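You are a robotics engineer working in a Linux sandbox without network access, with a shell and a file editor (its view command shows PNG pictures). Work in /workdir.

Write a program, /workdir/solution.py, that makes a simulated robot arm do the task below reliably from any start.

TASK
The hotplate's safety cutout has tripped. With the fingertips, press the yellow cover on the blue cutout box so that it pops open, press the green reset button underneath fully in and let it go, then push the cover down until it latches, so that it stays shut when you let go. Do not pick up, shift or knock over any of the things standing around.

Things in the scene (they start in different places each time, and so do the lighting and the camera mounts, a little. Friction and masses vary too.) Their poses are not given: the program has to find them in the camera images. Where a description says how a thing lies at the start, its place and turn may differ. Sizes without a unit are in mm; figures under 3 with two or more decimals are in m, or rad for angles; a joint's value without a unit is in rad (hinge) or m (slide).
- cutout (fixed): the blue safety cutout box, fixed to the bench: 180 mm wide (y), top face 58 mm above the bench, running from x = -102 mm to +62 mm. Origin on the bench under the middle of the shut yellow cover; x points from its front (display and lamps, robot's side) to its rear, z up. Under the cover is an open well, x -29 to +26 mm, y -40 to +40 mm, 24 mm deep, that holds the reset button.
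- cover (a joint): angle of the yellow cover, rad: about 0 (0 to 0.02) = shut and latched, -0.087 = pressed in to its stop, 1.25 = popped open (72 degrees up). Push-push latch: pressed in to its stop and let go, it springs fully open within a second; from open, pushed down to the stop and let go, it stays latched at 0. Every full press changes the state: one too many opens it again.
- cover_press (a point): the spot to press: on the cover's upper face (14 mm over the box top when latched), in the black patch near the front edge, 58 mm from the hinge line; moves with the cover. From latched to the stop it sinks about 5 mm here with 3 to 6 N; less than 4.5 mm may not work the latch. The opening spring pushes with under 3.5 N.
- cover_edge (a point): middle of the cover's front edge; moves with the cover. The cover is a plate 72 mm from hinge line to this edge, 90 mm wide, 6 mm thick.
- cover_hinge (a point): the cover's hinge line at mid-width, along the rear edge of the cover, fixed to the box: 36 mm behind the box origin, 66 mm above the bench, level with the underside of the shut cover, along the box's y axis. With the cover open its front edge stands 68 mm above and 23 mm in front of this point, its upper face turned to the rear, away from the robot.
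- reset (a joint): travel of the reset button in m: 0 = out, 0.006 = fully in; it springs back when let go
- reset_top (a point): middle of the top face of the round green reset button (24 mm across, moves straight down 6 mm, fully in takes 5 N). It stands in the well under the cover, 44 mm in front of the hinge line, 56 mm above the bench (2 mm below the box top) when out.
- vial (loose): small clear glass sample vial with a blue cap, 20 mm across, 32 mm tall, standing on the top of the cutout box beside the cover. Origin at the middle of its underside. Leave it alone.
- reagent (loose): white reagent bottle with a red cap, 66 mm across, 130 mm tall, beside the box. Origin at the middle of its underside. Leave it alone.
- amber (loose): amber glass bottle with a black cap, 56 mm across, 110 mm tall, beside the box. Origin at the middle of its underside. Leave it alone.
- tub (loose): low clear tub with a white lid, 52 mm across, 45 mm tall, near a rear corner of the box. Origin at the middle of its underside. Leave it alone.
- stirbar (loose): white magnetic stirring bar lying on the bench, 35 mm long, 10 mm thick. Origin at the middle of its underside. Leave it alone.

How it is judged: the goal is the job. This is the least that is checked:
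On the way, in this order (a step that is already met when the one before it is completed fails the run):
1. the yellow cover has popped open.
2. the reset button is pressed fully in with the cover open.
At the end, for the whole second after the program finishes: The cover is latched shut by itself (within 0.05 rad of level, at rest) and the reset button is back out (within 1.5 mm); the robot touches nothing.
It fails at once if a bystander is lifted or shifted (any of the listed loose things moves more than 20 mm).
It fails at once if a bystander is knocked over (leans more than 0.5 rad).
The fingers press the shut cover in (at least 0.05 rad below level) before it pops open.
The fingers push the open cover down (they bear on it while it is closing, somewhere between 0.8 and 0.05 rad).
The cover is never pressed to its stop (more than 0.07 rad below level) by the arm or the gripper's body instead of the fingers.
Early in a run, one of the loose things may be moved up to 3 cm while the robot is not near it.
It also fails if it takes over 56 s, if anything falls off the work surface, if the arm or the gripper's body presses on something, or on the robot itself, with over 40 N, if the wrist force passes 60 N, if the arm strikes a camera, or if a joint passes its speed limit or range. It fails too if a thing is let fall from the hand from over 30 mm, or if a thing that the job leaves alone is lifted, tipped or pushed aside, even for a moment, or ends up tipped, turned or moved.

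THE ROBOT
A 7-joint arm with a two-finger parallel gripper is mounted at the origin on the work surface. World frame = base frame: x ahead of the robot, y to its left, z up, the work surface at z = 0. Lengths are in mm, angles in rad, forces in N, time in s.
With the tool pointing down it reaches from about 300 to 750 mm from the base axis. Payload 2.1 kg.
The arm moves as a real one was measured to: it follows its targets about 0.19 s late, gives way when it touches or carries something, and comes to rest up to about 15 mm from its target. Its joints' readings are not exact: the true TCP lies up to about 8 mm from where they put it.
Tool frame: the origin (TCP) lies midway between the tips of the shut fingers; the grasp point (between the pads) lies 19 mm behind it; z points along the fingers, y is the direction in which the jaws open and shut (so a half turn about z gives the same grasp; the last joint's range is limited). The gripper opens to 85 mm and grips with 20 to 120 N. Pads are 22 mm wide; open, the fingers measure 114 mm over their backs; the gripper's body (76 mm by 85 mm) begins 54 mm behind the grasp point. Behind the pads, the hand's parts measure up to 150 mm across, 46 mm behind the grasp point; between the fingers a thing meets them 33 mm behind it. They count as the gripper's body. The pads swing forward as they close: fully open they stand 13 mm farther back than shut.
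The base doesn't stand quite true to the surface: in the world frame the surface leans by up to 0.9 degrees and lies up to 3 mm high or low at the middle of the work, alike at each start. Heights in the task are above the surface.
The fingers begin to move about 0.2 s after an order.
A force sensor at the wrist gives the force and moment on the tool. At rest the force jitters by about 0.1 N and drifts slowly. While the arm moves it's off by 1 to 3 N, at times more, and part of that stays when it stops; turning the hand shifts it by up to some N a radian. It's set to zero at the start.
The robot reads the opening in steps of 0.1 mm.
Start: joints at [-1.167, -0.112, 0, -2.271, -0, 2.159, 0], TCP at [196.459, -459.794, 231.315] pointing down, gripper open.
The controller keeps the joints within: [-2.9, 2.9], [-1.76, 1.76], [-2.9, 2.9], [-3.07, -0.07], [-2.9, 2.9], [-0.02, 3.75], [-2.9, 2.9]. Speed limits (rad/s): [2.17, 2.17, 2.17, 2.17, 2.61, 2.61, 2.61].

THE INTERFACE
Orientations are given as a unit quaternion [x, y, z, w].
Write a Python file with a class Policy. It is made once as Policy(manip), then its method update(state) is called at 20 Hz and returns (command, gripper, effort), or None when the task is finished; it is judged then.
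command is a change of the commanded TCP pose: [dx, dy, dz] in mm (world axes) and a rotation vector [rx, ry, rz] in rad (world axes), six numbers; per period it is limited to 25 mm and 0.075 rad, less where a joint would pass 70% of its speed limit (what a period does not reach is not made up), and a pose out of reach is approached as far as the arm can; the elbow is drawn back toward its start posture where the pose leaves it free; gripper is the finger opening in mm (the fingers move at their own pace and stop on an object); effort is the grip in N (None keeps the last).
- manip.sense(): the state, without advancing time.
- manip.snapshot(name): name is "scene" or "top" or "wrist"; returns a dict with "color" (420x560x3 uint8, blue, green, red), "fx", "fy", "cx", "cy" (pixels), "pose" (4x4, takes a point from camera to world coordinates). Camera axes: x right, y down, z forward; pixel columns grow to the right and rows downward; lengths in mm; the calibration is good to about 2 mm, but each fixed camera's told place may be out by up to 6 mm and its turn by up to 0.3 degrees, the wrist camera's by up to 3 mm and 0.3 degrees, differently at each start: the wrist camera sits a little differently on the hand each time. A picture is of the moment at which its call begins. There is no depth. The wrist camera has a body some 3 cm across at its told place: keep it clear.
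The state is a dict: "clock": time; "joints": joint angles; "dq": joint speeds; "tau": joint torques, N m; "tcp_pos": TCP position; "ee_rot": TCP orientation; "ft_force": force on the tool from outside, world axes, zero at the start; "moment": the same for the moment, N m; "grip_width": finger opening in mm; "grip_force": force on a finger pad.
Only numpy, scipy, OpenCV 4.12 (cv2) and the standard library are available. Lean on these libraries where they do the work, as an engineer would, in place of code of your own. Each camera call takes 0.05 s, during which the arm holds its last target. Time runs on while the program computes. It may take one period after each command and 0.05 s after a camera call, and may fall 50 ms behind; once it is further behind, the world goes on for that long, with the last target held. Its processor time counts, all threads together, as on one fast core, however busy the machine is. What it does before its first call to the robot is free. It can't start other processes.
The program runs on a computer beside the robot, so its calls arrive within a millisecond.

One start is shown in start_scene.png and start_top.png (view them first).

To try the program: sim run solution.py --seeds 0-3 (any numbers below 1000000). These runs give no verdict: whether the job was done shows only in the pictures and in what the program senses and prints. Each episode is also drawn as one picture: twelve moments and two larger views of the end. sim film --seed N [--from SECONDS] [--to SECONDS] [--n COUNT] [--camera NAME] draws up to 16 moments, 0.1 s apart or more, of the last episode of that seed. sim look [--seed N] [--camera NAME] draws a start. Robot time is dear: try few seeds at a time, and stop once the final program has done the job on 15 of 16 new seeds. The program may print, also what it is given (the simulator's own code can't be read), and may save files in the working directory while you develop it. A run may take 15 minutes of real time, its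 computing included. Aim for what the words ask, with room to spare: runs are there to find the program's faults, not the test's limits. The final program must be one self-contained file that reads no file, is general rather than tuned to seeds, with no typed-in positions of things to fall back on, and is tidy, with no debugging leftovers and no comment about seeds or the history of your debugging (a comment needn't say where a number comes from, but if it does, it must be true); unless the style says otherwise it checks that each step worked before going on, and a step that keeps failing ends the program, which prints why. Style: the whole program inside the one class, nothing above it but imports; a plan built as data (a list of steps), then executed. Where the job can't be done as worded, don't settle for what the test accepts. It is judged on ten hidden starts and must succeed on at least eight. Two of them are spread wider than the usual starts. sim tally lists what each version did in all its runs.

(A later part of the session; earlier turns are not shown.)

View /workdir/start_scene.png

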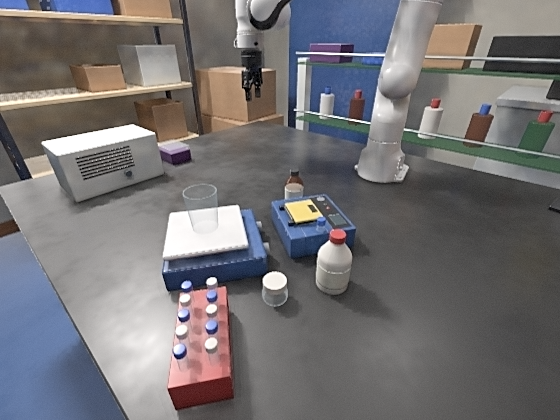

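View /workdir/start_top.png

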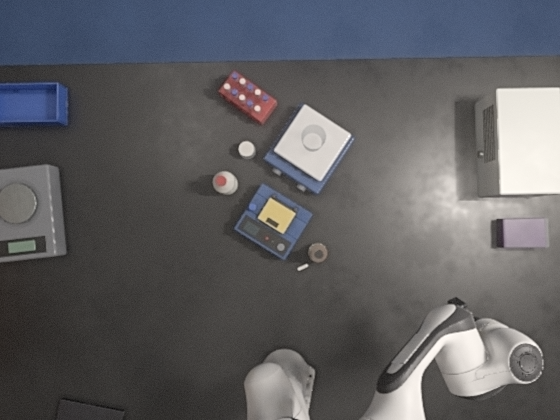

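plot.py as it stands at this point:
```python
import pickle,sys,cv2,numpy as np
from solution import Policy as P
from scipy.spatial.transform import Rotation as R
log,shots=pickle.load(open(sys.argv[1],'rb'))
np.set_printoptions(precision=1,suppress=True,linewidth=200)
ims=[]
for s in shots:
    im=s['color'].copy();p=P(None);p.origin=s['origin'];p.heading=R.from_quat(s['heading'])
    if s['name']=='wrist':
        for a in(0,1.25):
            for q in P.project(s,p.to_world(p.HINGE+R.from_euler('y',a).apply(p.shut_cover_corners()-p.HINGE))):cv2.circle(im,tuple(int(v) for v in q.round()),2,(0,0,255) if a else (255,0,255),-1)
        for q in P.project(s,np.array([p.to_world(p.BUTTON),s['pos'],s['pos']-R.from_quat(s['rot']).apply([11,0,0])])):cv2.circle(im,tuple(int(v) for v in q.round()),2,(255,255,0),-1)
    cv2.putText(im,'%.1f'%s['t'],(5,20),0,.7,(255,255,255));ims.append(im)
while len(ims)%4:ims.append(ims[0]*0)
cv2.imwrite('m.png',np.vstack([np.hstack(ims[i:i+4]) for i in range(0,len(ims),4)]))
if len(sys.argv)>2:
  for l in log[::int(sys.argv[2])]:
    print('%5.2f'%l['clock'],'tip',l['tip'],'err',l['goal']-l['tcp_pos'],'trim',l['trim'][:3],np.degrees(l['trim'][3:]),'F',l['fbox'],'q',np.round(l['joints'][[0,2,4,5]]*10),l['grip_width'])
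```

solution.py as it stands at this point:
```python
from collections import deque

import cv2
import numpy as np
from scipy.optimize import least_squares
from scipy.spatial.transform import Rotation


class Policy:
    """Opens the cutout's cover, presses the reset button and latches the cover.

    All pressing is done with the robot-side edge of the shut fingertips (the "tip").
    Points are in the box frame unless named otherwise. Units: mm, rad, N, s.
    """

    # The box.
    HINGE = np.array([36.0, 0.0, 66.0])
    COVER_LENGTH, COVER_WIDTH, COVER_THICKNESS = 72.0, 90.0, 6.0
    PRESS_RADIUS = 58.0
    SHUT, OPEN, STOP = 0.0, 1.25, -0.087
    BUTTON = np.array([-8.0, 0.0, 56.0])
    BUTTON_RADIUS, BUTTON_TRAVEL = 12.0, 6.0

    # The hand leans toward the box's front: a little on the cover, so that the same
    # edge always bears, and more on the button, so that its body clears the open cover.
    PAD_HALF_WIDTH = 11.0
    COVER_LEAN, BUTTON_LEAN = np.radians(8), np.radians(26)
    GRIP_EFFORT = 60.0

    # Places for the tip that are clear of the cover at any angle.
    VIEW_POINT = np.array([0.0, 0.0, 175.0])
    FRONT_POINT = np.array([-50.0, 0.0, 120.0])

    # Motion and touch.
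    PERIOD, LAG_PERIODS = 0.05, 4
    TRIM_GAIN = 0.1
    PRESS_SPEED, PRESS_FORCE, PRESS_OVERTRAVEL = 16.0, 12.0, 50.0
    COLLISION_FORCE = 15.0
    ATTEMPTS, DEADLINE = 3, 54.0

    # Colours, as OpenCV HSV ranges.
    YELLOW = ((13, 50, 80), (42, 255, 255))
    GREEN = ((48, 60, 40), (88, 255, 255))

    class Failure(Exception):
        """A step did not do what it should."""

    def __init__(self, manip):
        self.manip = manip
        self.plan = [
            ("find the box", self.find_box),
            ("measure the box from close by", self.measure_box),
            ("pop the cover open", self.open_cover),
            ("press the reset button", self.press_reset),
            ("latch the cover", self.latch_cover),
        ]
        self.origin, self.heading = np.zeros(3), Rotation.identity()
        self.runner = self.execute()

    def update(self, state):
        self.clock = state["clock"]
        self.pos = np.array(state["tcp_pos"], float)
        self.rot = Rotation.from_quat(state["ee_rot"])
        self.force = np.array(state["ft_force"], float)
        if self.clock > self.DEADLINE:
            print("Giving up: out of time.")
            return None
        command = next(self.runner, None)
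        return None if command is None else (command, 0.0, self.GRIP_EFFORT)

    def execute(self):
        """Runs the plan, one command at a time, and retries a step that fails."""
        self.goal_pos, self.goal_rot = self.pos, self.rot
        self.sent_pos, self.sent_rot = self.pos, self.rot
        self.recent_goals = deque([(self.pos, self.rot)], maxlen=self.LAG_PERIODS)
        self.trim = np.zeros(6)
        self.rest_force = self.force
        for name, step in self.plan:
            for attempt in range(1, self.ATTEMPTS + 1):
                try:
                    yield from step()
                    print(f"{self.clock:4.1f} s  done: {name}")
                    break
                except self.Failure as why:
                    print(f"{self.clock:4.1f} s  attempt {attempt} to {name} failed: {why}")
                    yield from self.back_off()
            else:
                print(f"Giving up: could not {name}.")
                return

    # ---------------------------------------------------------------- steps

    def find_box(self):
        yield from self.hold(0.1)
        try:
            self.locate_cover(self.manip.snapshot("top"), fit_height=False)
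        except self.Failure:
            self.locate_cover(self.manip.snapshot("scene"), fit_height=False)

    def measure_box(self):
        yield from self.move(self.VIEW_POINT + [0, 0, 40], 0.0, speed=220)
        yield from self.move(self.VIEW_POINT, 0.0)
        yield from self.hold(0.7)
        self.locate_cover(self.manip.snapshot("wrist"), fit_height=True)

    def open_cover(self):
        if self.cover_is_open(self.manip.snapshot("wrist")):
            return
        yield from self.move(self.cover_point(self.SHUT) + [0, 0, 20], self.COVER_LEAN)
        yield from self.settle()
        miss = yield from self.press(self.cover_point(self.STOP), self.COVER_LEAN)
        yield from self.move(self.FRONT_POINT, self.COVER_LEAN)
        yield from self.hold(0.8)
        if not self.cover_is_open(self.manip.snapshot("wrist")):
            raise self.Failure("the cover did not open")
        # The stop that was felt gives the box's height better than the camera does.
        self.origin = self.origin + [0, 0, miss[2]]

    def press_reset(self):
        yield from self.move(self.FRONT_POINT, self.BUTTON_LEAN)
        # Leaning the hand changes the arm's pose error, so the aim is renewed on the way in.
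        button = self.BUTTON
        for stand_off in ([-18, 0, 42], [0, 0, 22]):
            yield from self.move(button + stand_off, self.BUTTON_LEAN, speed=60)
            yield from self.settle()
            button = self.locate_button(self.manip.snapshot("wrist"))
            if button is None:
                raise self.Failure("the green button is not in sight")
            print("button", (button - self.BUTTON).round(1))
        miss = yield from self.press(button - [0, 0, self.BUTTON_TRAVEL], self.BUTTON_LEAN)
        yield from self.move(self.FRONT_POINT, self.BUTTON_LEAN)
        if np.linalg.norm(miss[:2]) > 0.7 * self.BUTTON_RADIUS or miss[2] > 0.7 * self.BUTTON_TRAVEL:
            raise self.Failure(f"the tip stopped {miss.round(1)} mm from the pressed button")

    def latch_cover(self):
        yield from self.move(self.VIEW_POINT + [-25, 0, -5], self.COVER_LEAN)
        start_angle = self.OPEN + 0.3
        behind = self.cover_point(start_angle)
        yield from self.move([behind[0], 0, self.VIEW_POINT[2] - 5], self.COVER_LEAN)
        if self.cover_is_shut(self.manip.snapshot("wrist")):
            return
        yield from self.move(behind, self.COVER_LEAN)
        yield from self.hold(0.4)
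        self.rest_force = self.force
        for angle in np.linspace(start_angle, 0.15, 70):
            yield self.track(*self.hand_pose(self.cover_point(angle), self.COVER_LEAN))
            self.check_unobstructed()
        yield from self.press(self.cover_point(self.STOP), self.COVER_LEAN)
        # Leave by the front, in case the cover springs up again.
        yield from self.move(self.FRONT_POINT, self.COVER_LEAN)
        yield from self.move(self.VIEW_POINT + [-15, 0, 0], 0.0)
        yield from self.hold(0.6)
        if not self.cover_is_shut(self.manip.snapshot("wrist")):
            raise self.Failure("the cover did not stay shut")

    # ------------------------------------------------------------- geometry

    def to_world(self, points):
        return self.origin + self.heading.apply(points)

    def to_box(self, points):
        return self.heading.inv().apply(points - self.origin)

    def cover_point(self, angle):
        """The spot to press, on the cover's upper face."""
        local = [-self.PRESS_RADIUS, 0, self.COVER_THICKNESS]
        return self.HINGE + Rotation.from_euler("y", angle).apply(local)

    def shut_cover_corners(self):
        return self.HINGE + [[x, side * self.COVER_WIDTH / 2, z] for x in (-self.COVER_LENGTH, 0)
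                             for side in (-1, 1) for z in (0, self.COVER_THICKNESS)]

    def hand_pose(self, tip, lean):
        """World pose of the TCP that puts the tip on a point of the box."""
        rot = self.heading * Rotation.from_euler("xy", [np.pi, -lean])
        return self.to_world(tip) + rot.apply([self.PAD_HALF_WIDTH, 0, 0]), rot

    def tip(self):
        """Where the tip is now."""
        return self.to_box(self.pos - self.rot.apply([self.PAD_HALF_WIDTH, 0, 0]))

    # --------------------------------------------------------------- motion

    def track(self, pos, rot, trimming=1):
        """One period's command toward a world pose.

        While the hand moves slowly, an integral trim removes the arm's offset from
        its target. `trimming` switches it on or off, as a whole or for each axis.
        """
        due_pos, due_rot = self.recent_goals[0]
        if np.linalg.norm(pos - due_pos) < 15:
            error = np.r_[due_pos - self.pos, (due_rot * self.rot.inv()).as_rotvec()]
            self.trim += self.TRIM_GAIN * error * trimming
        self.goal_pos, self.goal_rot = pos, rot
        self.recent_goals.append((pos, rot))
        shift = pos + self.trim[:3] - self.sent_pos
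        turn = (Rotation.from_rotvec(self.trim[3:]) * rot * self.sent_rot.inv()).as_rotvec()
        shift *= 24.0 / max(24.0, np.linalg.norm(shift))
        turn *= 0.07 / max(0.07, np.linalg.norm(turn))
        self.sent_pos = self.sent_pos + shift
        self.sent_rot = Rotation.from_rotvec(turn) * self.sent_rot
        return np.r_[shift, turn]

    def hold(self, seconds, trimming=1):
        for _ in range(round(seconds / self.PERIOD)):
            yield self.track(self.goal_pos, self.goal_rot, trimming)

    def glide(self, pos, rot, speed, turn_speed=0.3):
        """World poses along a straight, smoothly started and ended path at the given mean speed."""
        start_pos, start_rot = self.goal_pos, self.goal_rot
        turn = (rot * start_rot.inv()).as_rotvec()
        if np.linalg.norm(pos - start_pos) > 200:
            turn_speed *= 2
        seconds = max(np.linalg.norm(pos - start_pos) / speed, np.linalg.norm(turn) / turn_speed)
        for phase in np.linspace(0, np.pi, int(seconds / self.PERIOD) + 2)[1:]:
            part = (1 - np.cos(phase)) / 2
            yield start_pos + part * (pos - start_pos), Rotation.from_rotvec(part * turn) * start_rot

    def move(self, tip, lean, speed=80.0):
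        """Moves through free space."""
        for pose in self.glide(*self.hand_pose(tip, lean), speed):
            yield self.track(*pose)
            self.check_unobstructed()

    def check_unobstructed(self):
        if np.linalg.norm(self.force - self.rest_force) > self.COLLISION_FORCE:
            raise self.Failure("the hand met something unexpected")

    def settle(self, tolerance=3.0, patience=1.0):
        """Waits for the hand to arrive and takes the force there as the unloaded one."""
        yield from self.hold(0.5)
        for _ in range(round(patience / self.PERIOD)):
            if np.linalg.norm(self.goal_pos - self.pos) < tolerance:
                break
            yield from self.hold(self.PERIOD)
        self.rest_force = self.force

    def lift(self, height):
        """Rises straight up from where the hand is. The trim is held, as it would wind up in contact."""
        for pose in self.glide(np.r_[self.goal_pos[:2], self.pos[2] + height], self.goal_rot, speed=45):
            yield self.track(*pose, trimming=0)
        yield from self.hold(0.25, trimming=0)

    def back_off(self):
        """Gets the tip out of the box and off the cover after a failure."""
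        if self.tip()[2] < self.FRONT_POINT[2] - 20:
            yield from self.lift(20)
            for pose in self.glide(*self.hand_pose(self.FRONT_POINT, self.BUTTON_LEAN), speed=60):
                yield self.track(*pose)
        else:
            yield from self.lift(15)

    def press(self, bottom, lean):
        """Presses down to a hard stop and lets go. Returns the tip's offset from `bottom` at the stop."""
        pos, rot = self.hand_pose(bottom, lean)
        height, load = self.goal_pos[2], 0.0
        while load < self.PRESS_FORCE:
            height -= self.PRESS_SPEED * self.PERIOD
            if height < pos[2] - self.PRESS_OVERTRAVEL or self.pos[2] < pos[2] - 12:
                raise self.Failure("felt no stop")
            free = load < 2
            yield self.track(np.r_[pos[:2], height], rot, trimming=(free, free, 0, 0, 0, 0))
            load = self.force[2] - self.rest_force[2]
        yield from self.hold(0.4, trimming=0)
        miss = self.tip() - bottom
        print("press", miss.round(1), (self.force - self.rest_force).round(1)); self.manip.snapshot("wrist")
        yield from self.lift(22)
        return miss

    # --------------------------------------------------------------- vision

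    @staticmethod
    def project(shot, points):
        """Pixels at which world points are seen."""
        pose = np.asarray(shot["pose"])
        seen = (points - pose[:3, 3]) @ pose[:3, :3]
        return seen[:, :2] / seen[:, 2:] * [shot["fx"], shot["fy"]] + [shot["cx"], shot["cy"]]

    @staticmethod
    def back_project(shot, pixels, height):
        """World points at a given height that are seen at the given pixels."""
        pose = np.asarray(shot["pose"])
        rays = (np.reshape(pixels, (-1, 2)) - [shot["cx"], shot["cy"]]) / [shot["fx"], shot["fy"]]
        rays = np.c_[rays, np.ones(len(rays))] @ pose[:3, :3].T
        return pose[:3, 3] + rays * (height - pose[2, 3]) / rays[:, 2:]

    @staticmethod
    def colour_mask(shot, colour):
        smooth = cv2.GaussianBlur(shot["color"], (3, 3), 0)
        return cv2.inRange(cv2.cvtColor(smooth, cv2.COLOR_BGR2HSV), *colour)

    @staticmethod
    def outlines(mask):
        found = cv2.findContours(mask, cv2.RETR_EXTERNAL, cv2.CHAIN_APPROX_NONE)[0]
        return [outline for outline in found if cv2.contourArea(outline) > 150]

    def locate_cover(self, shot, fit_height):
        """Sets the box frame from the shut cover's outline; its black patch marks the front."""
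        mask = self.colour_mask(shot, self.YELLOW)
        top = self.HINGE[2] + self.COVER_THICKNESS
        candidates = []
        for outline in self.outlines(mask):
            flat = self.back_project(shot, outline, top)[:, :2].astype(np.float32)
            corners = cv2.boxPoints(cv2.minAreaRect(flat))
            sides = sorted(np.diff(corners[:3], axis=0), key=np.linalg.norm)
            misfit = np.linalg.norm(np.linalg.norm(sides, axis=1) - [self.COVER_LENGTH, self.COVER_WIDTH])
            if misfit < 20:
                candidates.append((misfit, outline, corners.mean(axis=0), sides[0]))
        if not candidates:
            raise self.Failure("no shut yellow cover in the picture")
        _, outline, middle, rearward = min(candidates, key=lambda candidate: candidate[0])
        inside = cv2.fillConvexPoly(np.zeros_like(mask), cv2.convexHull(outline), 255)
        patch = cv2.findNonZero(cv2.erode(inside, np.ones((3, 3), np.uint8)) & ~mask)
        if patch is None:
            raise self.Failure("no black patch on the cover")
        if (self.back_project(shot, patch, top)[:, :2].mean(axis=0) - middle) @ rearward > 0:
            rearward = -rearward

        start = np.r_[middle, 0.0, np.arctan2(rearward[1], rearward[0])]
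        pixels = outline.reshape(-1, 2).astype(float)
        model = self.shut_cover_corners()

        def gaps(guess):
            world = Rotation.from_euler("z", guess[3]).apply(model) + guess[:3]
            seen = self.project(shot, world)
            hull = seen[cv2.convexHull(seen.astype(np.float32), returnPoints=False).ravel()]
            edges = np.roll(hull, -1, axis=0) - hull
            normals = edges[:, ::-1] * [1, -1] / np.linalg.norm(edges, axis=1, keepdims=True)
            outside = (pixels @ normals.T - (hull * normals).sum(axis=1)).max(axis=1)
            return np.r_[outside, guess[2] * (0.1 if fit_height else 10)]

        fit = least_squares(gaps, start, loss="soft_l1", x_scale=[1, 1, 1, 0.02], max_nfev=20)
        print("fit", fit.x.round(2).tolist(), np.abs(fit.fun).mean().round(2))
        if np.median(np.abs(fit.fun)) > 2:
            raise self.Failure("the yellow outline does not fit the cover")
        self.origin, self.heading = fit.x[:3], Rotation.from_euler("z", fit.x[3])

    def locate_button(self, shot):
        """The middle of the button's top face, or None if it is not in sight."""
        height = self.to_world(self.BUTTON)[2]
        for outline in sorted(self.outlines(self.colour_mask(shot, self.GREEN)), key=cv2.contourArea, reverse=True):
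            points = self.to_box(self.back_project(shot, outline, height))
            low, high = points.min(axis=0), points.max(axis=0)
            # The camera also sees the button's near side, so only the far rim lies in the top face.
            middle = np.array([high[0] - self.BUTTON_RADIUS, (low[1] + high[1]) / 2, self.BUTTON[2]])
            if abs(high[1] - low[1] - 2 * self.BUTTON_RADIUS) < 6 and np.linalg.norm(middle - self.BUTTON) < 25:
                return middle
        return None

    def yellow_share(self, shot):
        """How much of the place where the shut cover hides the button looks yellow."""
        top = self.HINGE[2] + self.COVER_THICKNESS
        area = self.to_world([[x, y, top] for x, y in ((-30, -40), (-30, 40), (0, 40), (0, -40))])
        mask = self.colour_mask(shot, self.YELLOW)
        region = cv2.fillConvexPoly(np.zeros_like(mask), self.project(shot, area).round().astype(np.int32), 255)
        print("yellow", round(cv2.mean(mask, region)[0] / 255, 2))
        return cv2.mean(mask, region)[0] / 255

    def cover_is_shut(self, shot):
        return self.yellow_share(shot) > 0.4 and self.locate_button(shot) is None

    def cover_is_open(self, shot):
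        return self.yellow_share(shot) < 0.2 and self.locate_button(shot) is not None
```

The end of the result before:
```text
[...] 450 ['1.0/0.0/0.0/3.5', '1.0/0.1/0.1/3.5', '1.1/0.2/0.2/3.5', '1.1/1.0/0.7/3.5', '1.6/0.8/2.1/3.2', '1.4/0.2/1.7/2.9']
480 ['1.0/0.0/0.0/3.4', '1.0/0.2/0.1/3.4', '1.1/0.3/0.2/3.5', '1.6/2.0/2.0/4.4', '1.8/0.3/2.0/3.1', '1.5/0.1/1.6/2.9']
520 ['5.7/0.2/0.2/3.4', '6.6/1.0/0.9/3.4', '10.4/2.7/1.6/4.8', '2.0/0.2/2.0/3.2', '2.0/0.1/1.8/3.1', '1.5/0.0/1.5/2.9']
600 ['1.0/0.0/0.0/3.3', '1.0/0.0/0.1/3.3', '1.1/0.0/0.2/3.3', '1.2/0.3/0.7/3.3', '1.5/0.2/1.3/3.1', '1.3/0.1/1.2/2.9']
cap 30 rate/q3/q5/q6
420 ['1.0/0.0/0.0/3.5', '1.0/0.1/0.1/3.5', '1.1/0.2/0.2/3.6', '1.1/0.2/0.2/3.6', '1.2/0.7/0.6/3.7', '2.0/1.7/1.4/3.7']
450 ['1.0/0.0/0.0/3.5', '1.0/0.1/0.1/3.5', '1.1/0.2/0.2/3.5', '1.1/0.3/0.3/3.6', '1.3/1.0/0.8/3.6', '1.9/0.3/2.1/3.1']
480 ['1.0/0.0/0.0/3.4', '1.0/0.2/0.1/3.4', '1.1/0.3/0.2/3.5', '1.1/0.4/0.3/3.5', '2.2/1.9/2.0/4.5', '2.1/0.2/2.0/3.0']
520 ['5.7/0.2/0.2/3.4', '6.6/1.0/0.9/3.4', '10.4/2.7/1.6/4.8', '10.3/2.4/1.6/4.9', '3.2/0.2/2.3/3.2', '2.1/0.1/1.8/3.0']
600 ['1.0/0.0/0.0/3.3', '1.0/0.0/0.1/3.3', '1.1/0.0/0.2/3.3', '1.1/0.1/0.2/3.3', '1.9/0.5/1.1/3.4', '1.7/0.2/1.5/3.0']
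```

```bash
cd /workdir; python3 - <<'E'
s=open('solution.py').read()
def rep(a,b):
    global s
    assert s.count(a)==1,a
    s=s.replace(a,b)
a=s.index("    def press_reset");b=s.index("    def latch_cover")
s=s[:a]+'''    def press_reset(self):
        # Going in and out along the fingers keeps them away from the open cover's latch tongue.
        slant = np.array([-np.tan(self.BUTTON_LEAN), 0, 1])
        button = self.BUTTON
        # Leaning the hand changes the arm's pose error, so the aim is renewed on the way in.
        for height in (42, 20):
            yield from self.move(button + height * slant, self.BUTTON_LEAN, speed=30)
            yield from self.settle()
            button = self.locate_button(self.manip.snapshot("wrist"))
            if button is None:
                raise self.Failure("the green button is not in sight")
            print("button", (button - self.BUTTON).round(1))
        yield from self.move(button + [-1, 0, 10], self.BUTTON_LEAN, speed=25)
        miss = yield from self.press(button - [0, 0, self.BUTTON_TRAVEL], self.BUTTON_LEAN)
        yield from self.move(button + 42 * slant, self.BUTTON_LEAN, speed=30)
        if np.linalg.norm(miss[:2]) > 0.7 * self.BUTTON_RADIUS or miss[2] > 0.7 * self.BUTTON_TRAVEL:
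            raise self.Failure(f"the tip stopped {miss.round(1)} mm from the pressed button")
        yield from self.move(self.FRONT_POINT, self.COVER_LEAN)

'''+s[b:]
rep('''    def glide(self, pos, rot, speed, turn_speed=0.3):
        """World poses along a straight, smoothly started and ended path at the given mean speed."""''','''    def glide(self, pos, rot, speed, turn_speed=0.2):
        """World poses along a straight, smoothly started and ended path at the given mean speeds."""''')
rep('''        if np.linalg.norm(pos - start_pos) > 200:
            turn_speed *= 2
''','')
rep('''    def move(self, tip, lean, speed=80.0):''','''    def move(self, tip, lean, speed=80.0, turn_speed=0.2):''')
rep('''self.glide(*self.hand_pose(tip, lean), speed):''','''self.glide(*self.hand_pose(tip, lean), speed, turn_speed):''')
rep("0.0, speed=220)","0.0, speed=220, turn_speed=0.6)")
rep('''        """Rises straight up from where the hand is. The trim is held, as it would wind up in contact."""
        for pose in self.glide(np.r_[self.goal_pos[:2], self.pos[2] + height], self.goal_rot, speed=45):
''','''        """Draws the hand up and toward the front. The trim is held, as it would wind up in contact."""
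        pos = np.r_[self.goal_pos[:2], self.pos[2]] + self.heading.apply([-0.7 * height, 0, height])
        for pose in self.glide(pos, self.goal_rot, speed=40):
''')
rep("self.hand_pose(self.FRONT_POINT, self.BUTTON_LEAN), speed=60)","self.hand_pose(self.FRONT_POINT, self.COVER_LEAN), speed=40)")
open('solution.py','w').write(s)
E
cat > summ.py <<'E'
import pickle,sys,numpy as np
np.set_printoptions(precision=1,suppress=True,linewidth=200)
for f in sys.argv[1:]:
    log,sh=pickle.load(open(f,'rb'));L=[l for l in log if l['clock']>5]
    q=np.array([l['joints'] for l in L]);tr=np.array([l['trim'] for l in L]);F=np.array([l['fbox'] for l in L])
    print(f,'qmin',q.min(0),'qmax',q.max(0),'q6 %.2f'%q[:,5].max(),'trim',np.abs(tr).max(0)[:3],np.degrees(np.abs(tr).max(0)[3:]),'Fzmin %.1f'%F[:,2].min(),'dq %.1f'%max(np.abs(l['dq']).max() for l in L))
E
rm logs/*; cat solution.py tail.txt > dev.py; for s in 37 20 36; do sim run dev.py --seeds $s; done; python3 summ.py logs/*
```

```text
seed 37: ran (35.65 s)
  peaks (forces smoothed over 0.04 s; joint_speed as a share of its limit): {'wrist_N': 16.74, 'joint_speed': 0.7}
  printed:
    fit [516.07, -24.65, -0.0, -0.13] 0.63
     0.1 s  done: find the box
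    fit [516.42, -32.56, -4.26, -0.14] 0.46
     3.9 s  done: measure the box from close by
    yellow 0.79
    press [-1.   0.1  3.3] [-8.2  1.  14.2]
    yellow 0.0
    11.0 s  done: pop the cover open
    button [-7.4  7.2  0. ]
    button [-8.7  7.4  0. ]
    press [ 0.3  0.9 -3. ] [-9.2  0.7 14.2]
    23.2 s  done: press the reset button
    yellow 0.0
    press [-3.4  0.8 -0.3] [-5.9  1.4 15.1]
    yellow 0.81
    34.3 s  done: latch the cover
    logs/44318_-33.pkl
seed 37 drawn, picture: /workdir/pics/film_6_37.png
1 run
seed 20: ran (35.05 s)
  peaks (forces smoothed over 0.04 s; joint_speed as a share of its limit): {'wrist_N': 17.02, 'joint_speed': 0.7}
  printed:
    fit [474.76, 51.81, -0.0, -0.08] 0.62
     0.1 s  done: find the box
    fit [480.89, 52.31, -0.05, -0.1] 0.39
     4.1 s  done: measure the box from close by
    yellow 0.82
    press [-0.8  0.1 -0.6] [-6.8 -0.5 11.6]
    yellow 0.0
    10.7 s  done: pop the cover open
    button [-8.9  6.9  0. ]
    button [-10.    6.7   0. ]
    press [ 0.4 -2.4 -3.1] [-7.4 -2.4 13.7]
    22.8 s  done: press the reset button
    yellow 0.0
    press [-3.9  1.5 -0.4] [-7.1  1.8 15.6]
    yellow 0.81
    33.7 s  done: latch the cover
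    logs/46652_52.pkl
seed 20 drawn, picture: /workdir/pics/film_7_20.png
1 run
seed 36: ran (34.8 s)
  peaks (forces smoothed over 0.04 s; joint_speed as a share of its limit): {'wrist_N': 17.09, 'joint_speed': 0.7}
  printed:
    fit [457.21, -80.0, -0.0, -0.41] 0.73
     0.1 s  done: find the box
    fit [465.47, -82.49, -4.96, -0.42] 0.6
     3.5 s  done: measure the box from close by
    yellow 0.8
    press [-1.4 -0.   4. ] [-7.9  2.5 14.5]
    yellow 0.0
    10.4 s  done: pop the cover open
    button [-10.2   7.3   0. ]
    button [-11.    6.8   0. ]
    press [ 0.4 -1.  -2.9] [-7.2  0.8 13.9]
    22.6 s  done: press the reset button
    yellow 0.0
    press [-3.9  1.4 -0.3] [-5.9  3.2 15.3]
    yellow 0.81
    33.5 s  done: latch the cover
    logs/46225_-82.pkl
seed 36 drawn, picture: /workdir/pics/film_8_36.png
1 run
logs/44318_-33.pkl qmin [-0.7 -0.1 -0.2 -2.8 -2.   2.3  0.1] qmax [-0.1  0.3  0.5 -2.2 -0.   3.2  1.8] q6 3.21 trim [8.9 3.  8.9] [1.1 1.7 0.6] Fzmin -1.9 dq 1.8
logs/46225_-82.pkl qmin [-0.8 -0.2 -0.2 -2.8 -2.   2.3  0.3] qmax [ 0.   0.1  0.5 -2.4 -0.   3.1  2.1] q6 3.13 trim [8.9 4.  9.9] [1.3 1.6 0.5] Fzmin -2.9 dq 1.8
logs/46652_52.pkl qmin [-0.5 -0.2 -0.2 -2.8 -2.   2.3  0.2] qmax [ 0.3  0.2  0.4 -2.4 -0.   3.1  2. ] q6 3.14 trim [8.9 6.1 9.6] [1.2 1.7 0.5] Fzmin -1.8 dq 1.8
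```

```bash
cd /workdir; python3 plot.py logs/46225_-82.pkl 3 | awk '$1>10 && $1<25' | cut -c1-150; python3 - <<'E'
import pickle,glob,cv2,numpy as np
rows=[]
for f in sorted(glob.glob('logs/*')):
    log,sh=pickle.load(open(f,'rb'))
    rows.append(np.hstack([cv2.resize(sh[i]['color'][150:380,120:380],None,fx=2,fy=2,interpolation=cv2.INTER_CUBIC) for i in(4,6,7)]))
cv2.imwrite('a.png',np.vstack(rows))
E
sim film --seed 36 --from 14 --to 22 --n 8
```

View /workdir/a.png

```text
10.10 tip [-52.3   0.5 120.7] err [ 1.9 -1.3 -0.8] trim [-8.6  3.6  5.6] [0.6 0.3 0.3] F [ 0.3  0.1 -0.2] q [-2.  0. -1. 27.] 0.0
10.25 tip [-53.7  -0.6 120.8] err [ 3.6 -0.9 -0.8] trim [-7.6  3.3  5.3] [0.7 0.4 0.3] F [0.6 0.3 0.3] q [-2.  0. -1. 27.] 0.0
10.40 tip [-53.6  -1.2 120.7] err [ 3.8 -0.4 -0.7] trim [-6.5  3.1  5.1] [0.7 0.4 0.3] F [ 0.1  0.5 -0.1] q [-2.  0. -1. 27.] 0.0
10.60 tip [-53.6  -1.4 116.7] err [ 4.2 -0.4 -1. ] trim [-5.4  3.   4.9] [0.7 0.4 0.4] F [ 0.   0.3 -0.2] q [-2.  0. -1. 27.] 0.0
10.75 tip [-53.6  -1.3 116.7] err [ 5.4 -1.  -2. ] trim [-4.2  2.9  4.7] [0.8 0.3 0.4] F [ 0.1  0.4 -0.1] q [-2.  0. -1. 27.] 0.0
10.90 tip [-53.6  -1.3 116.7] err [ 7.2 -1.8 -3.4] trim [-2.8  2.8  4.3] [0.7 0.1 0.4] F [ 0.1  0.3 -0.2] q [-2.  0. -1. 27.] 0.0
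11.05 tip [-50.8   0.1 116.9] err [ 6.5 -3.1 -5.7] trim [-1.6  2.4  3.5] [ 0.5 -0.2  0.3] F [-0.7 -0.9  0. ] q [-2.  0. -1. 27.] 0.0
11.20 tip [-47.2   1.7 115.6] err [ 5.3 -4.3 -6.8] trim [-0.9  1.6  2.3] [ 0.2 -0.6  0.2] F [-0.9  0.4  0.4] q [-2.  0. -1. 28.] 0.0
11.35 tip [-43.9   1.2 113. ] err [ 5.3 -3.8 -6.9] trim [-0.5  0.9  1. ] [-0.1 -0.9  0. ] F [-0.9  0.7 -0.2] q [-2.  0. -2. 29.] 0.0
11.50 tip [-40.5  -0.1 109.5] err [ 5.5 -2.4 -6.1] trim [ 0.1  0.5 -0. ] [-0.2 -1.1 -0.1] F [ 0.5  0.4 -1. ] q [-3.  1. -3. 29.] 0.0
11.65 tip [-37.1  -1.1 106. ] err [ 5.2 -1.2 -4.9] trim [ 0.7  0.4 -0.9] [-0.1 -1.2 -0.3] F [ 1.5  0.6 -0.3] q [-4.  2. -5. 30.] 0.0
11.80 tip [-36.2  -2.2 102. ] err [ 6.5 -0.7 -2.6] trim [ 1.7  0.5 -1.3] [ 0.2 -1.2 -0.4] F [0.  1.2 0.5] q [-6.  3. -7. 31.] 0.0
11.95 tip [-37.2  -4.4  98.1] err [9.5 0.5 0.2] trim [ 3.8  0.8 -1.1] [ 0.5 -1.3 -0.4] F [-0.9  0.3 -0.1] q [ -7.   4. -10.  31.] 0.0
12.10 tip [-35.1  -6.1  96.4] err [8.5 2.9 1.6] trim [ 6.3  1.5 -0.6] [ 0.7 -1.4 -0.4] F [-0.5  0.1 -1. ] q [ -8.   5. -12.  31.] 0.0
12.25 tip [-30.4  -4.5  96.4] err [3.7 3.3 1.6] trim [ 7.9  2.6 -0. ] [ 0.9 -1.3 -0.2] F [-0.7  1.1 -0.9] q [ -8.   5. -13.  31.] 0.0
12.40 tip [-27.1  -2.1  96.6] err [-0.4  2.6  1.3] trim [8.1 3.4 0.4] [ 0.9 -1.2 -0. ] F [ 0.1 -0.6  0.5] q [ -8.   5. -13.  31.] 0.0
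12.55 tip [-26.6   0.5  96.7] err [-1.9  0.4  1.2] trim [7.7 3.8 0.8] [ 0.9 -1.1  0.1] F [0.2 0.2 0.3] q [ -8.   5. -13.  31.] 0.0
12.75 tip [-26.1   3.   97.6] err [-3.  -1.2 -1.5] trim [6.8 3.4 1. ] [ 0.8 -1.   0.2] F [-0.2  0.2  0. ] q [ -8.   5. -13.  31.] 0.0
12.90 tip [-26.    3.8  97.9] err [-2.7 -0.4 -6.7] trim [5.7 2.8 0.9] [ 0.7 -0.8  0.3] F [0.  0.5 0.3] q [ -8.   5. -13.  31.] 0.0
13.05 tip [-27.9   4.1  95.8] err [ -0.1   0.3 -10.9] trim [5.  2.2 0.2] [ 0.6 -0.7  0.3] F [0.2 1.1 0.1] q [ -8.   5. -13.  31.] 0.0
13.20 tip [-31.3   5.4  91. ] err [  3.3  -0.6 -11.7] trim [ 5.3  1.4 -0.8] [ 0.5 -0.6  0.2] F [-0.3  0.   0.4] q [ -8.   4. -14.  31.] 0.0
13.35 tip [-32.4   6.9  84.8] err [ 4.2 -1.6 -8.5] trim [ 6.3  0.5 -2.1] [ 0.3 -0.5 -0. ] F [-0.   0.3  0.1] q [ -7.   4. -15.  31.] 0.0
13.50 tip [-31.    8.3  78.8] err [ 2.4 -2.2 -2.7] trim [ 7.1 -0.3 -2.9] [ 0.1 -0.5 -0.1] F [ 0.4  0.  -0.4] q [ -7.   4. -16.  31.] 0.0
13.65 tip [-28.9   9.5  75. ] err [-0.1 -2.4  1.1] trim [ 7.3 -1.  -2.8] [-0.2 -0.5 -0.2] F [-0.3 -0.  -0.4] q [ -7.   4. -16.  31.] 0.0
13.80 tip [-27.3   9.8  73.6] err [-1.6 -2.   2.5] trim [ 7.  -1.6 -2.2] [-0.4 -0.6 -0.3] F [ 0.1 -0.   0.1] q [ -7.   4. -16.  31.] 0.0
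13.95 tip [-26.8   9.4  73.4] err [-1.9 -1.4  2.6] trim [ 6.4 -2.1 -1.4] [-0.5 -0.6 -0.3] F [-0.2  0.   0. ] q [ -7.   3. -16.  31.] 0.0
14.10 tip [-26.8   9.1  73.2] err [-1.8 -1.2  2.9] trim [ 5.9 -2.5 -0.5] [-0.7 -0.7 -0.3] F [0.2 0.3 0.2] q [ -6.   3. -16.  31.] 0.0
14.25 tip [-26.9   8.8  73. ] err [-1.6 -0.9  3. ] trim [ 5.4 -2.8  0.3] [-0.8 -0.7 -0.3] F [0.2 0.2 0.2] q [ -6.   3. -16.  31.] 0.0
14.40 tip [-26.9   8.6  72.9] err [-1.5 -0.8  3.2] trim [ 4.9 -3.   1.3] [-0.9 -0.8 -0.3] F [-0.   0.1  0.1] q [ -6.   3. -16.  31.] 0.0
14.55 tip [-26.9   8.5  72.8] err [-1.4 -0.7  3.3] trim [ 4.5 -3.3  2.3] [-1.  -0.9 -0.3] F [0.2 0.2 0.3] q [ -6.   3. -16.  31.] 0.0
14.70 tip [-27.    8.4  72.7] err [-1.4 -0.6  3.4] trim [ 4.  -3.4  3.3] [-1.1 -1.  -0.4] F [0.1 0.2 0.2] q [ -6.   3. -16.  31.] 0.0
14.85 tip [-27.    8.3  72.6] err [-1.3 -0.5  3.4] trim [ 3.7 -3.6  4.3] [-1.2 -1.  -0.4] F [0.1 0.1 0.1] q [ -6.   3. -16.  31.] 0.0
15.05 tip [-26.4   8.2  73.5] err [-1.2 -0.5  1.8] trim [ 3.2 -3.7  5.2] [-1.3 -1.1 -0.4] F [ 0.4  0.2 -0.4] q [ -6.   2. -16.  31.] 0.0
15.20 tip [-26.1   8.1  74.3] err [ 1.  -1.6 -2.5] trim [ 2.6 -3.7  5.8] [-1.3 -1.2 -0.4] F [0.4 0.5 0.1] q [ -5.   2. -16.  31.] 0.0
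15.35 tip [-26.8   6.9  73.7] err [ 4.9 -2.2 -6. ] trim [ 2.6 -3.8  5.8] [-1.3 -1.2 -0.4] F [ 0.2  0.6 -0.2] q [ -5.   2. -16.  31.] 0.0
15.50 tip [-25.8   5.   73.9] err [ 6.1 -0.8 -7.9] trim [ 3.6 -3.8  4.8] [-1.2 -1.1 -0.4] F [ 0.2  0.6 -0.3] q [ -5.   2. -17.  31.] 0.0
15.65 tip [-23.3   4.3  73.6] err [  5.    0.4 -10.1] trim [ 4.8 -3.6  4.8] [-1.2 -1.1 -0.4] F [-0.5 -0.2  0.3] q [ -5.   2. -17.  31.] 0.0
15.80 tip [-20.9   4.7  71.6] err [  2.6   1.1 -10.5] trim [ 5.8 -3.2  4.8] [-1.2 -1.1 -0.4] F [-0.4  0.5  0.9] q [ -5.   2. -17.  31.] 0.0
15.95 tip [-19.6   5.5  68.7] err [  1.2   1.  -10. ] trim [ 6.2 -2.9  4.8] [-1.2 -1.1 -0.4] F [0.2 0.8 0.1] q [ -5.   2. -17.  31.] 0.0
16.10 tip [-19.1   6.2  65.9] err [ 0.4  0.5 -9.6] trim [ 6.4 -2.7  4.8] [-1.2 -1.1 -0.4] F [0.4 0.1 0. ] q [ -5.   2. -17.  31.] 0.0
16.25 tip [-18.9   6.7  63.4] err [-0.   0.1 -9.5] trim [ 6.4 -2.6  4.8] [-1.2 -1.1 -0.4] F [-0.   0.  -0.1] q [ -5.   2. -18.  31.] 0.0
16.40 tip [-18.8   6.9  61.1] err [-0.1  0.  -9.6] trim [ 6.4 -2.6  4.8] [-1.2 -1.1 -0.4] F [ 0.  -0.2  0.6] q [ -5.   2. -18.  31.] 0.0
16.55 tip [-18.8   6.8  58.8] err [-0.1  0.  -9.7] trim [ 6.4 -2.6  4.8] [-1.2 -1.1 -0.4] F [ 0.3  0.3 -0.2] q [ -5.   2. -18.  31.] 0.0
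16.70 tip [-18.8   6.5  56.4] err [ 0.   0.3 -9.7] trim [ 6.4 -2.6  4.8] [-1.2 -1.1 -0.4] F [0.3 0.5 0. ] q [ -5.   2. -18.  31.] 0.0
16.85 tip [-18.8   6.1  54. ] err [ 0.2  0.7 -9.7] trim [ 6.4 -2.4  4.8] [-1.2 -1.1 -0.4] F [-0.1  0.3 -0. ] q [ -5.   2. -19.  31.] 0.0
17.00 tip [-18.8   6.   52.5] err [  0.2   0.8 -10.6] trim [ 6.4 -2.3  4.8] [-1.2 -1.1 -0.4] F [-0.7 -0.3  2.4] q [ -5.   2. -19.  31.] 0.0
17.15 tip [-18.8   5.9  51.5] err [  0.3   0.9 -12.1] trim [ 6.4 -2.3  4.8] [-1.2 -1.1 -0.4] F [-0.9  0.1  2.7] q [ -5.   2. -19.  31.] 0.0
17.30 tip [-18.8   5.9  50.3] err [  0.3   0.9 -13.2] trim [ 6.4 -2.3  4.8] [-1.2 -1.1 -0.4] F [-1.5  0.3  3.5] q [ -5.   2. -19.  31.] 0.0
17.45 tip [-18.8   5.9  48.7] err [  0.3   0.9 -14. ] trim [ 6.4 -2.3  4.8] [-1.2 -1.1 -0.4] F [-1.8 -0.   4.4] q [ -5.   2. -19.  31.] 0.0
17.60 tip [-18.7   6.   47.4] err [  0.2   0.9 -15.1] trim [ 6.4 -2.3  4.8] [-1.2 -1.1 -0.4] F [-4.7 -1.7  9.1] q [ -5.   2. -19.  30.] 0.0
17.75 tip [-18.7   5.9  47.3] err [  0.2   0.9 -17.5] trim [ 6.4 -2.3  4.8] [-1.2 -1.1 -0.4] F [-4.8 -1.7 10.4] q [ -5.   2. -20.  30.] 0.0
17.90 tip [-18.7   5.9  47.2] err [  0.2   0.9 -19.9] trim [ 6.4 -2.3  4.8] [-1.2 -1.1 -0.4] F [-5.1 -1.7 11.5] q [ -5.   2. -20.  30.] 0.0
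18.05 tip [-18.7   5.9  47.2] err [  0.2   0.9 -22.3] trim [ 6.4 -2.3  4.8] [-1.2 -1.1 -0.4] F [-5.3 -1.6 11.8] q [ -5.   2. -20.  30.] 0.0
18.20 tip [-18.6   5.8  47.1] err [  0.2   0.9 -22.2] trim [ 6.4 -2.3  4.8] [-1.2 -1.1 -0.4] F [-6.3 -1.9 13.5] q [ -5.   2. -20.  30.] 0.0
18.35 tip [-18.6   5.8  47.1] err [  0.2   0.9 -22.2] trim [ 6.4 -2.3  4.8] [-1.2 -1.1 -0.4] F [-6.6 -2.1 13.7] q [ -5.   2. -20.  30.] 0.0
18.50 tip [-18.6   5.9  47.1] err [  0.1   1.  -22. ] trim [ 6.4 -2.3  4.8] [-1.2 -1.1 -0.4] F [-6.7 -1.9 13.9] q [ -5.   2. -20.  30.] 0.0
18.70 tip [-18.6   5.9  47.1] err [ -0.8   1.4 -19.3] trim [ 6.4 -2.3  4.8] [-1.2 -1.1 -0.4] F [-7.2 -2.6 13.9] q [ -5.   2. -20.  30.] 0.0
18.85 tip [-18.5   5.9  47.2] err [ -2.6   2.2 -13.7] trim [ 6.4 -2.3  4.8] [-1.2 -1.1 -0.4] F [-7.4 -2.6 12.5] q [ -5.   3. -20.  30.] 0.0
19.00 tip [-18.6   5.9  47.2] err [-5.1  3.3 -5.9] trim [ 6.4 -2.3  4.8] [-1.2 -1.1 -0.4] F [-6.9 -2.5 11.9] q [ -5.   3. -20.  30.] 0.0
19.15 tip [-18.7   6.1  47.5] err [-7.7  4.3  2.4] trim [ 6.4 -2.3  4.8] [-1.2 -1.1 -0.4] F [-3.3 -2.9  5.5] q [ -5.   3. -20.  30.] 0.0
19.30 tip [-18.7   6.3  48.8] err [-10.4   5.3   9.3] trim [ 6.4 -2.3  4.8] [-1.2 -1.1 -0.4] F [-1.7 -3.2  3.5] q [ -5.   3. -19.  30.] 0.0
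19.45 tip [-18.8   6.2  53.7] err [-12.4   6.3  11. ] trim [ 6.4 -2.3  4.8] [-1.2 -1.1 -0.4] F [ 0.1 -0.8  1.5] q [ -5.   3. -19.  30.] -0.0
19.60 tip [-20.6   6.9  58.8] err [-12.2   5.5   9.7] trim [ 6.4 -2.3  4.8] [-1.2 -1.1 -0.4] F [ 0.  -0.2 -0.3] q [ -5.   3. -18.  30.] 0.0
19.75 tip [-22.9   7.1  63.5] err [-10.4   4.5   5.8] trim [ 6.4 -2.3  4.8] [-1.2 -1.1 -0.4] F [-0.5 -0.1 -0.5] q [ -5.   3. -18.  30.] 0.0
19.90 tip [-24.4   6.4  66.9] err [-8.8  4.4  2.4] trim [ 6.4 -2.3  4.8] [-1.2 -1.1 -0.4] F [0.  0.3 0.4] q [ -5.   2. -18.  30.] 0.0
20.05 tip [-25.1   5.9  68. ] err [-8.1  4.6  2. ] trim [ 4.8 -1.4  5.1] [-0.9 -1.  -0.3] F [0.3 0.2 0. ] q [ -5.   2. -17.  30.] 0.0
20.20 tip [-26.    6.2  67.9] err [-8.   4.3  5.5] trim [ 2.5 -0.1  5.5] [-0.5 -0.9 -0.1] F [0.2 0.3 0.4] q [ -5.   2. -17.  30.] 0.0
20.35 tip [-28.2   6.9  69. ] err [-7.2  3.2 10.2] trim [0.6 0.8 6.2] [-0.2 -0.8  0.1] F [ 0.3  0.4 -0.9] q [ -5.   2. -17.  31.] 0.0
20.50 tip [-30.6   7.3  72.9] err [-6.3  2.4 13.1] trim [-1.   1.4  7.4] [-0.  -0.8  0.2] F [ 0.1 -0.1  0.7] q [ -5.   2. -16.  31.] 0.0
20.65 tip [-32.8   7.4  79.7] err [-5.3  1.8 12.5] trim [-2.3  1.8  8.7] [ 0.  -0.9  0.4] F [0.9 0.3 0.6] q [ -5.   2. -15.  31.] 0.0
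20.80 tip [-35.2   7.3  87.8] err [-3.9  1.2  8.7] trim [-3.3  2.1  9.7] [-0.  -1.   0.4] F [-0.4  0.7  0.3] q [ -5.   2. -14.  31.] 0.0
20.95 tip [-37.8   6.9  95.2] err [-1.6  0.6  2.8] trim [-3.8  2.3  9.9] [ 0.  -1.1  0.5] F [-0.9  0.6  0.4] q [ -5.   2. -13.  31.] 0.0
21.10 tip [-40.4   6.4 100.3] err [ 0.8 -0.1 -1.9] trim [-3.7  2.3  9.4] [ 0.1 -1.2  0.5] F [-0.3  0.9  0.5] q [ -4.   2. -13.  31.] 0.0
21.25 tip [-42.    5.5 102.2] err [ 1.9 -0.1 -2.6] trim [-3.   2.3  8.3] [ 0.2 -1.2  0.5] F [-0.5  0.  -0.5] q [ -4.   1. -12.  31.] 0.0
21.40 tip [-41.8   5.5 102.4] err [ 0.5 -0.1 -0.9] trim [-2.3  2.3  7.3] [ 0.2 -1.1  0.5] F [ 0.  -0.1 -0.1] q [ -4.   1. -11.  31.] 0.0
21.55 tip [-40.4   7.5 103.5] err [-3.1 -1.5  0.7] trim [-2.3  2.1  6.5] [ 0.1 -0.9  0.5] F [-0.   0.7  0.2] q [-3.  1. -9. 31.] 0.0
21.70 tip [-40.    6.6 104.5] err [-4.9 -0.9  2.6] trim [-3.   1.9  6.1] [-0.1 -0.6  0.5] F [-0.4 -0.1 -0.1] q [-2. -0. -7. 31.] 0.0
21.85 tip [-43.6   5.1 105.8] err [-2.8 -1.3  4.5] trim [-3.5  1.7  6.1] [-0.1 -0.3  0.5] F [0.  0.  0.1] q [-1. -1. -6. 30.] 0.0
22.00 tip [-48.6   3.2 108.4] err [ 0.8 -1.8  5. ] trim [-3.   1.3  6.6] [-0.  -0.   0.5] F [-0.   0.2 -1. ] q [-0. -1. -4. 29.] 0.0
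22.15 tip [-50.7   1.2 112.5] err [ 2.1 -1.2  3.5] trim [-1.9  1.   6.8] [0.1 0.1 0.5] F [-0.3  0.7  0.3] q [-0. -2. -3. 28.] 0.0
22.30 tip [-50.9  -0.3 116.6] err [ 1.8 -0.1  1.6] trim [-0.8  1.   6.7] [0.3 0.3 0.5] F [-0.4  0.3 -0.6] q [ 0. -2. -3. 28.] 0.0
22.45 tip [-50.8  -1.1 120.3] err [ 1.4  0.6 -0.9] trim [-0.   1.2  6.2] [0.5 0.4 0.5] F [-0.2 -0.1 -0.1] q [ 0. -2. -2. 27.] 0.0
22.60 tip [-50.8  -1.5 123.3] err [ 1.7  0.9 -2.8] trim [0.5 1.5 5.2] [0.6 0.5 0.5] F [ 0.2  0.2 -0.1] q [ 0. -2. -2. 27.] 0.0
22.75 tip [-50.8  -1.5 124.7] err [ 5.6 -0.9  4.6] trim [0.9 1.8 3.9] [0.7 0.6 0.4] F [-0.4  0.1 -0.5] q [ 0. -2. -2. 27.] 0.0
22.90 tip [-49.6  -1.4 126.8] err [11.6 -3.7 18.2] trim [0.9 1.8 3.9] [0.7 0.6 0.4] F [-0.9 -0.1 -1.2] q [ 0. -2. -2. 27.] 0.0
23.05 tip [-43.4  -0.9 134.7] err [12.8 -4.8 26. ] trim [0.9 1.8 3.9] [0.7 0.6 0.4] F [-0.2  0.3 -1.2] q [ 0. -2. -1. 26.] 0.0
23.20 tip [-33.4   0.3 148.1] err [ 7.2 -3.6 21.3] trim [0.9 1.8 3.9] [0.7 0.6 0.4] F [-0.7  0.1 -0.5] q [ 0. -2. -1. 26.] 0.0
23.35 tip [-25.1   1.2 161.8] err [ 1.6 -2.   8.2] trim [0.7 1.5 5.9] [0.6 0.5 0.4] F [1.  0.8 0. ] q [ 0. -2. -1. 25.] 0.0
23.50 tip [-21.2   1.2 169. ] err [ 7.9 -4.9  1. ] trim [-0.2  1.5  6.7] [0.6 0.4 0.4] F [ 0.1  0.  -0.2] q [ 0. -2. -1. 25.] 0.0
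23.65 tip [-17.9   0.6 172.2] err [ 20.5 -10.   -2.2] trim [-0.2  1.5  6.7] [0.6 0.4 0.4] F [ 0.1  0.5 -0.2] q [ 0. -2. -1. 25.] 0.0
23.80 tip [ -9.1  -0.4 176.2] err [ 29.1 -12.7  -6.2] trim [-0.2  1.5  6.7] [0.6 0.4 0.4] F [-1.   0.2 -0.6] q [-0. -2. -1. 25.] 0.0
23.95 tip [  6.3  -1.3 178.4] err [ 27.5 -11.   -8.5] trim [-0.2  1.5  6.7] [0.6 0.4 0.4] F [0.3 0.6 0.2] q [-0. -2. -1. 25.] 0.0
24.10 tip [ 22.8  -1.7 177.9] err [17.1 -5.8 -8. ] trim [1.7 1.  5. ] [0.6 0.5 0.4] F [-1.2 -0.4 -1.3] q [-0. -2. -1. 25.] 0.0
24.30 tip [ 37.5  -1.3 174.5] err [  3.5  -0.1 -11.3] trim [3.2 0.8 3.3] [0.6 0.6 0.4] F [-0.1  0.2  0.3] q [-0. -2. -1. 25.] 0.0
24.45 tip [ 40.5  -0.7 170.1] err [  0.6   0.5 -23. ] trim [3.4 0.9 2.9] [0.7 0.6 0.4] F [ 0.6 -0.2  0. ] q [-0. -2. -1. 25.] 0.0
24.60 tip [ 38.2  -0.8 160.6] err [  2.7  -0.3 -29.6] trim [3.4 0.9 2.9] [0.7 0.6 0.4] F [-0.4 -0.1  0.5] q [-0. -1. -1. 25.] 0.0
24.75 tip [ 39.4  -0.4 146.5] err [  1.4  -0.2 -22.1] trim [3.6 0.9 1.9] [0.6 0.5 0.4] F [-0.1 -0.4 -0.4] q [-0. -1. -1. 25.] 0.0
24.90 tip [ 40.3  -0.4 131.7] err [ 0.6  0.2 -7.3] trim [ 3.8  0.9 -0.7] [ 0.6 -0.   0.4] F [ 0.7  0.8 -0.8] q [-1. -1. -1. 26.] 0.0
picture: /workdir/pics/part_0_36.png
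```

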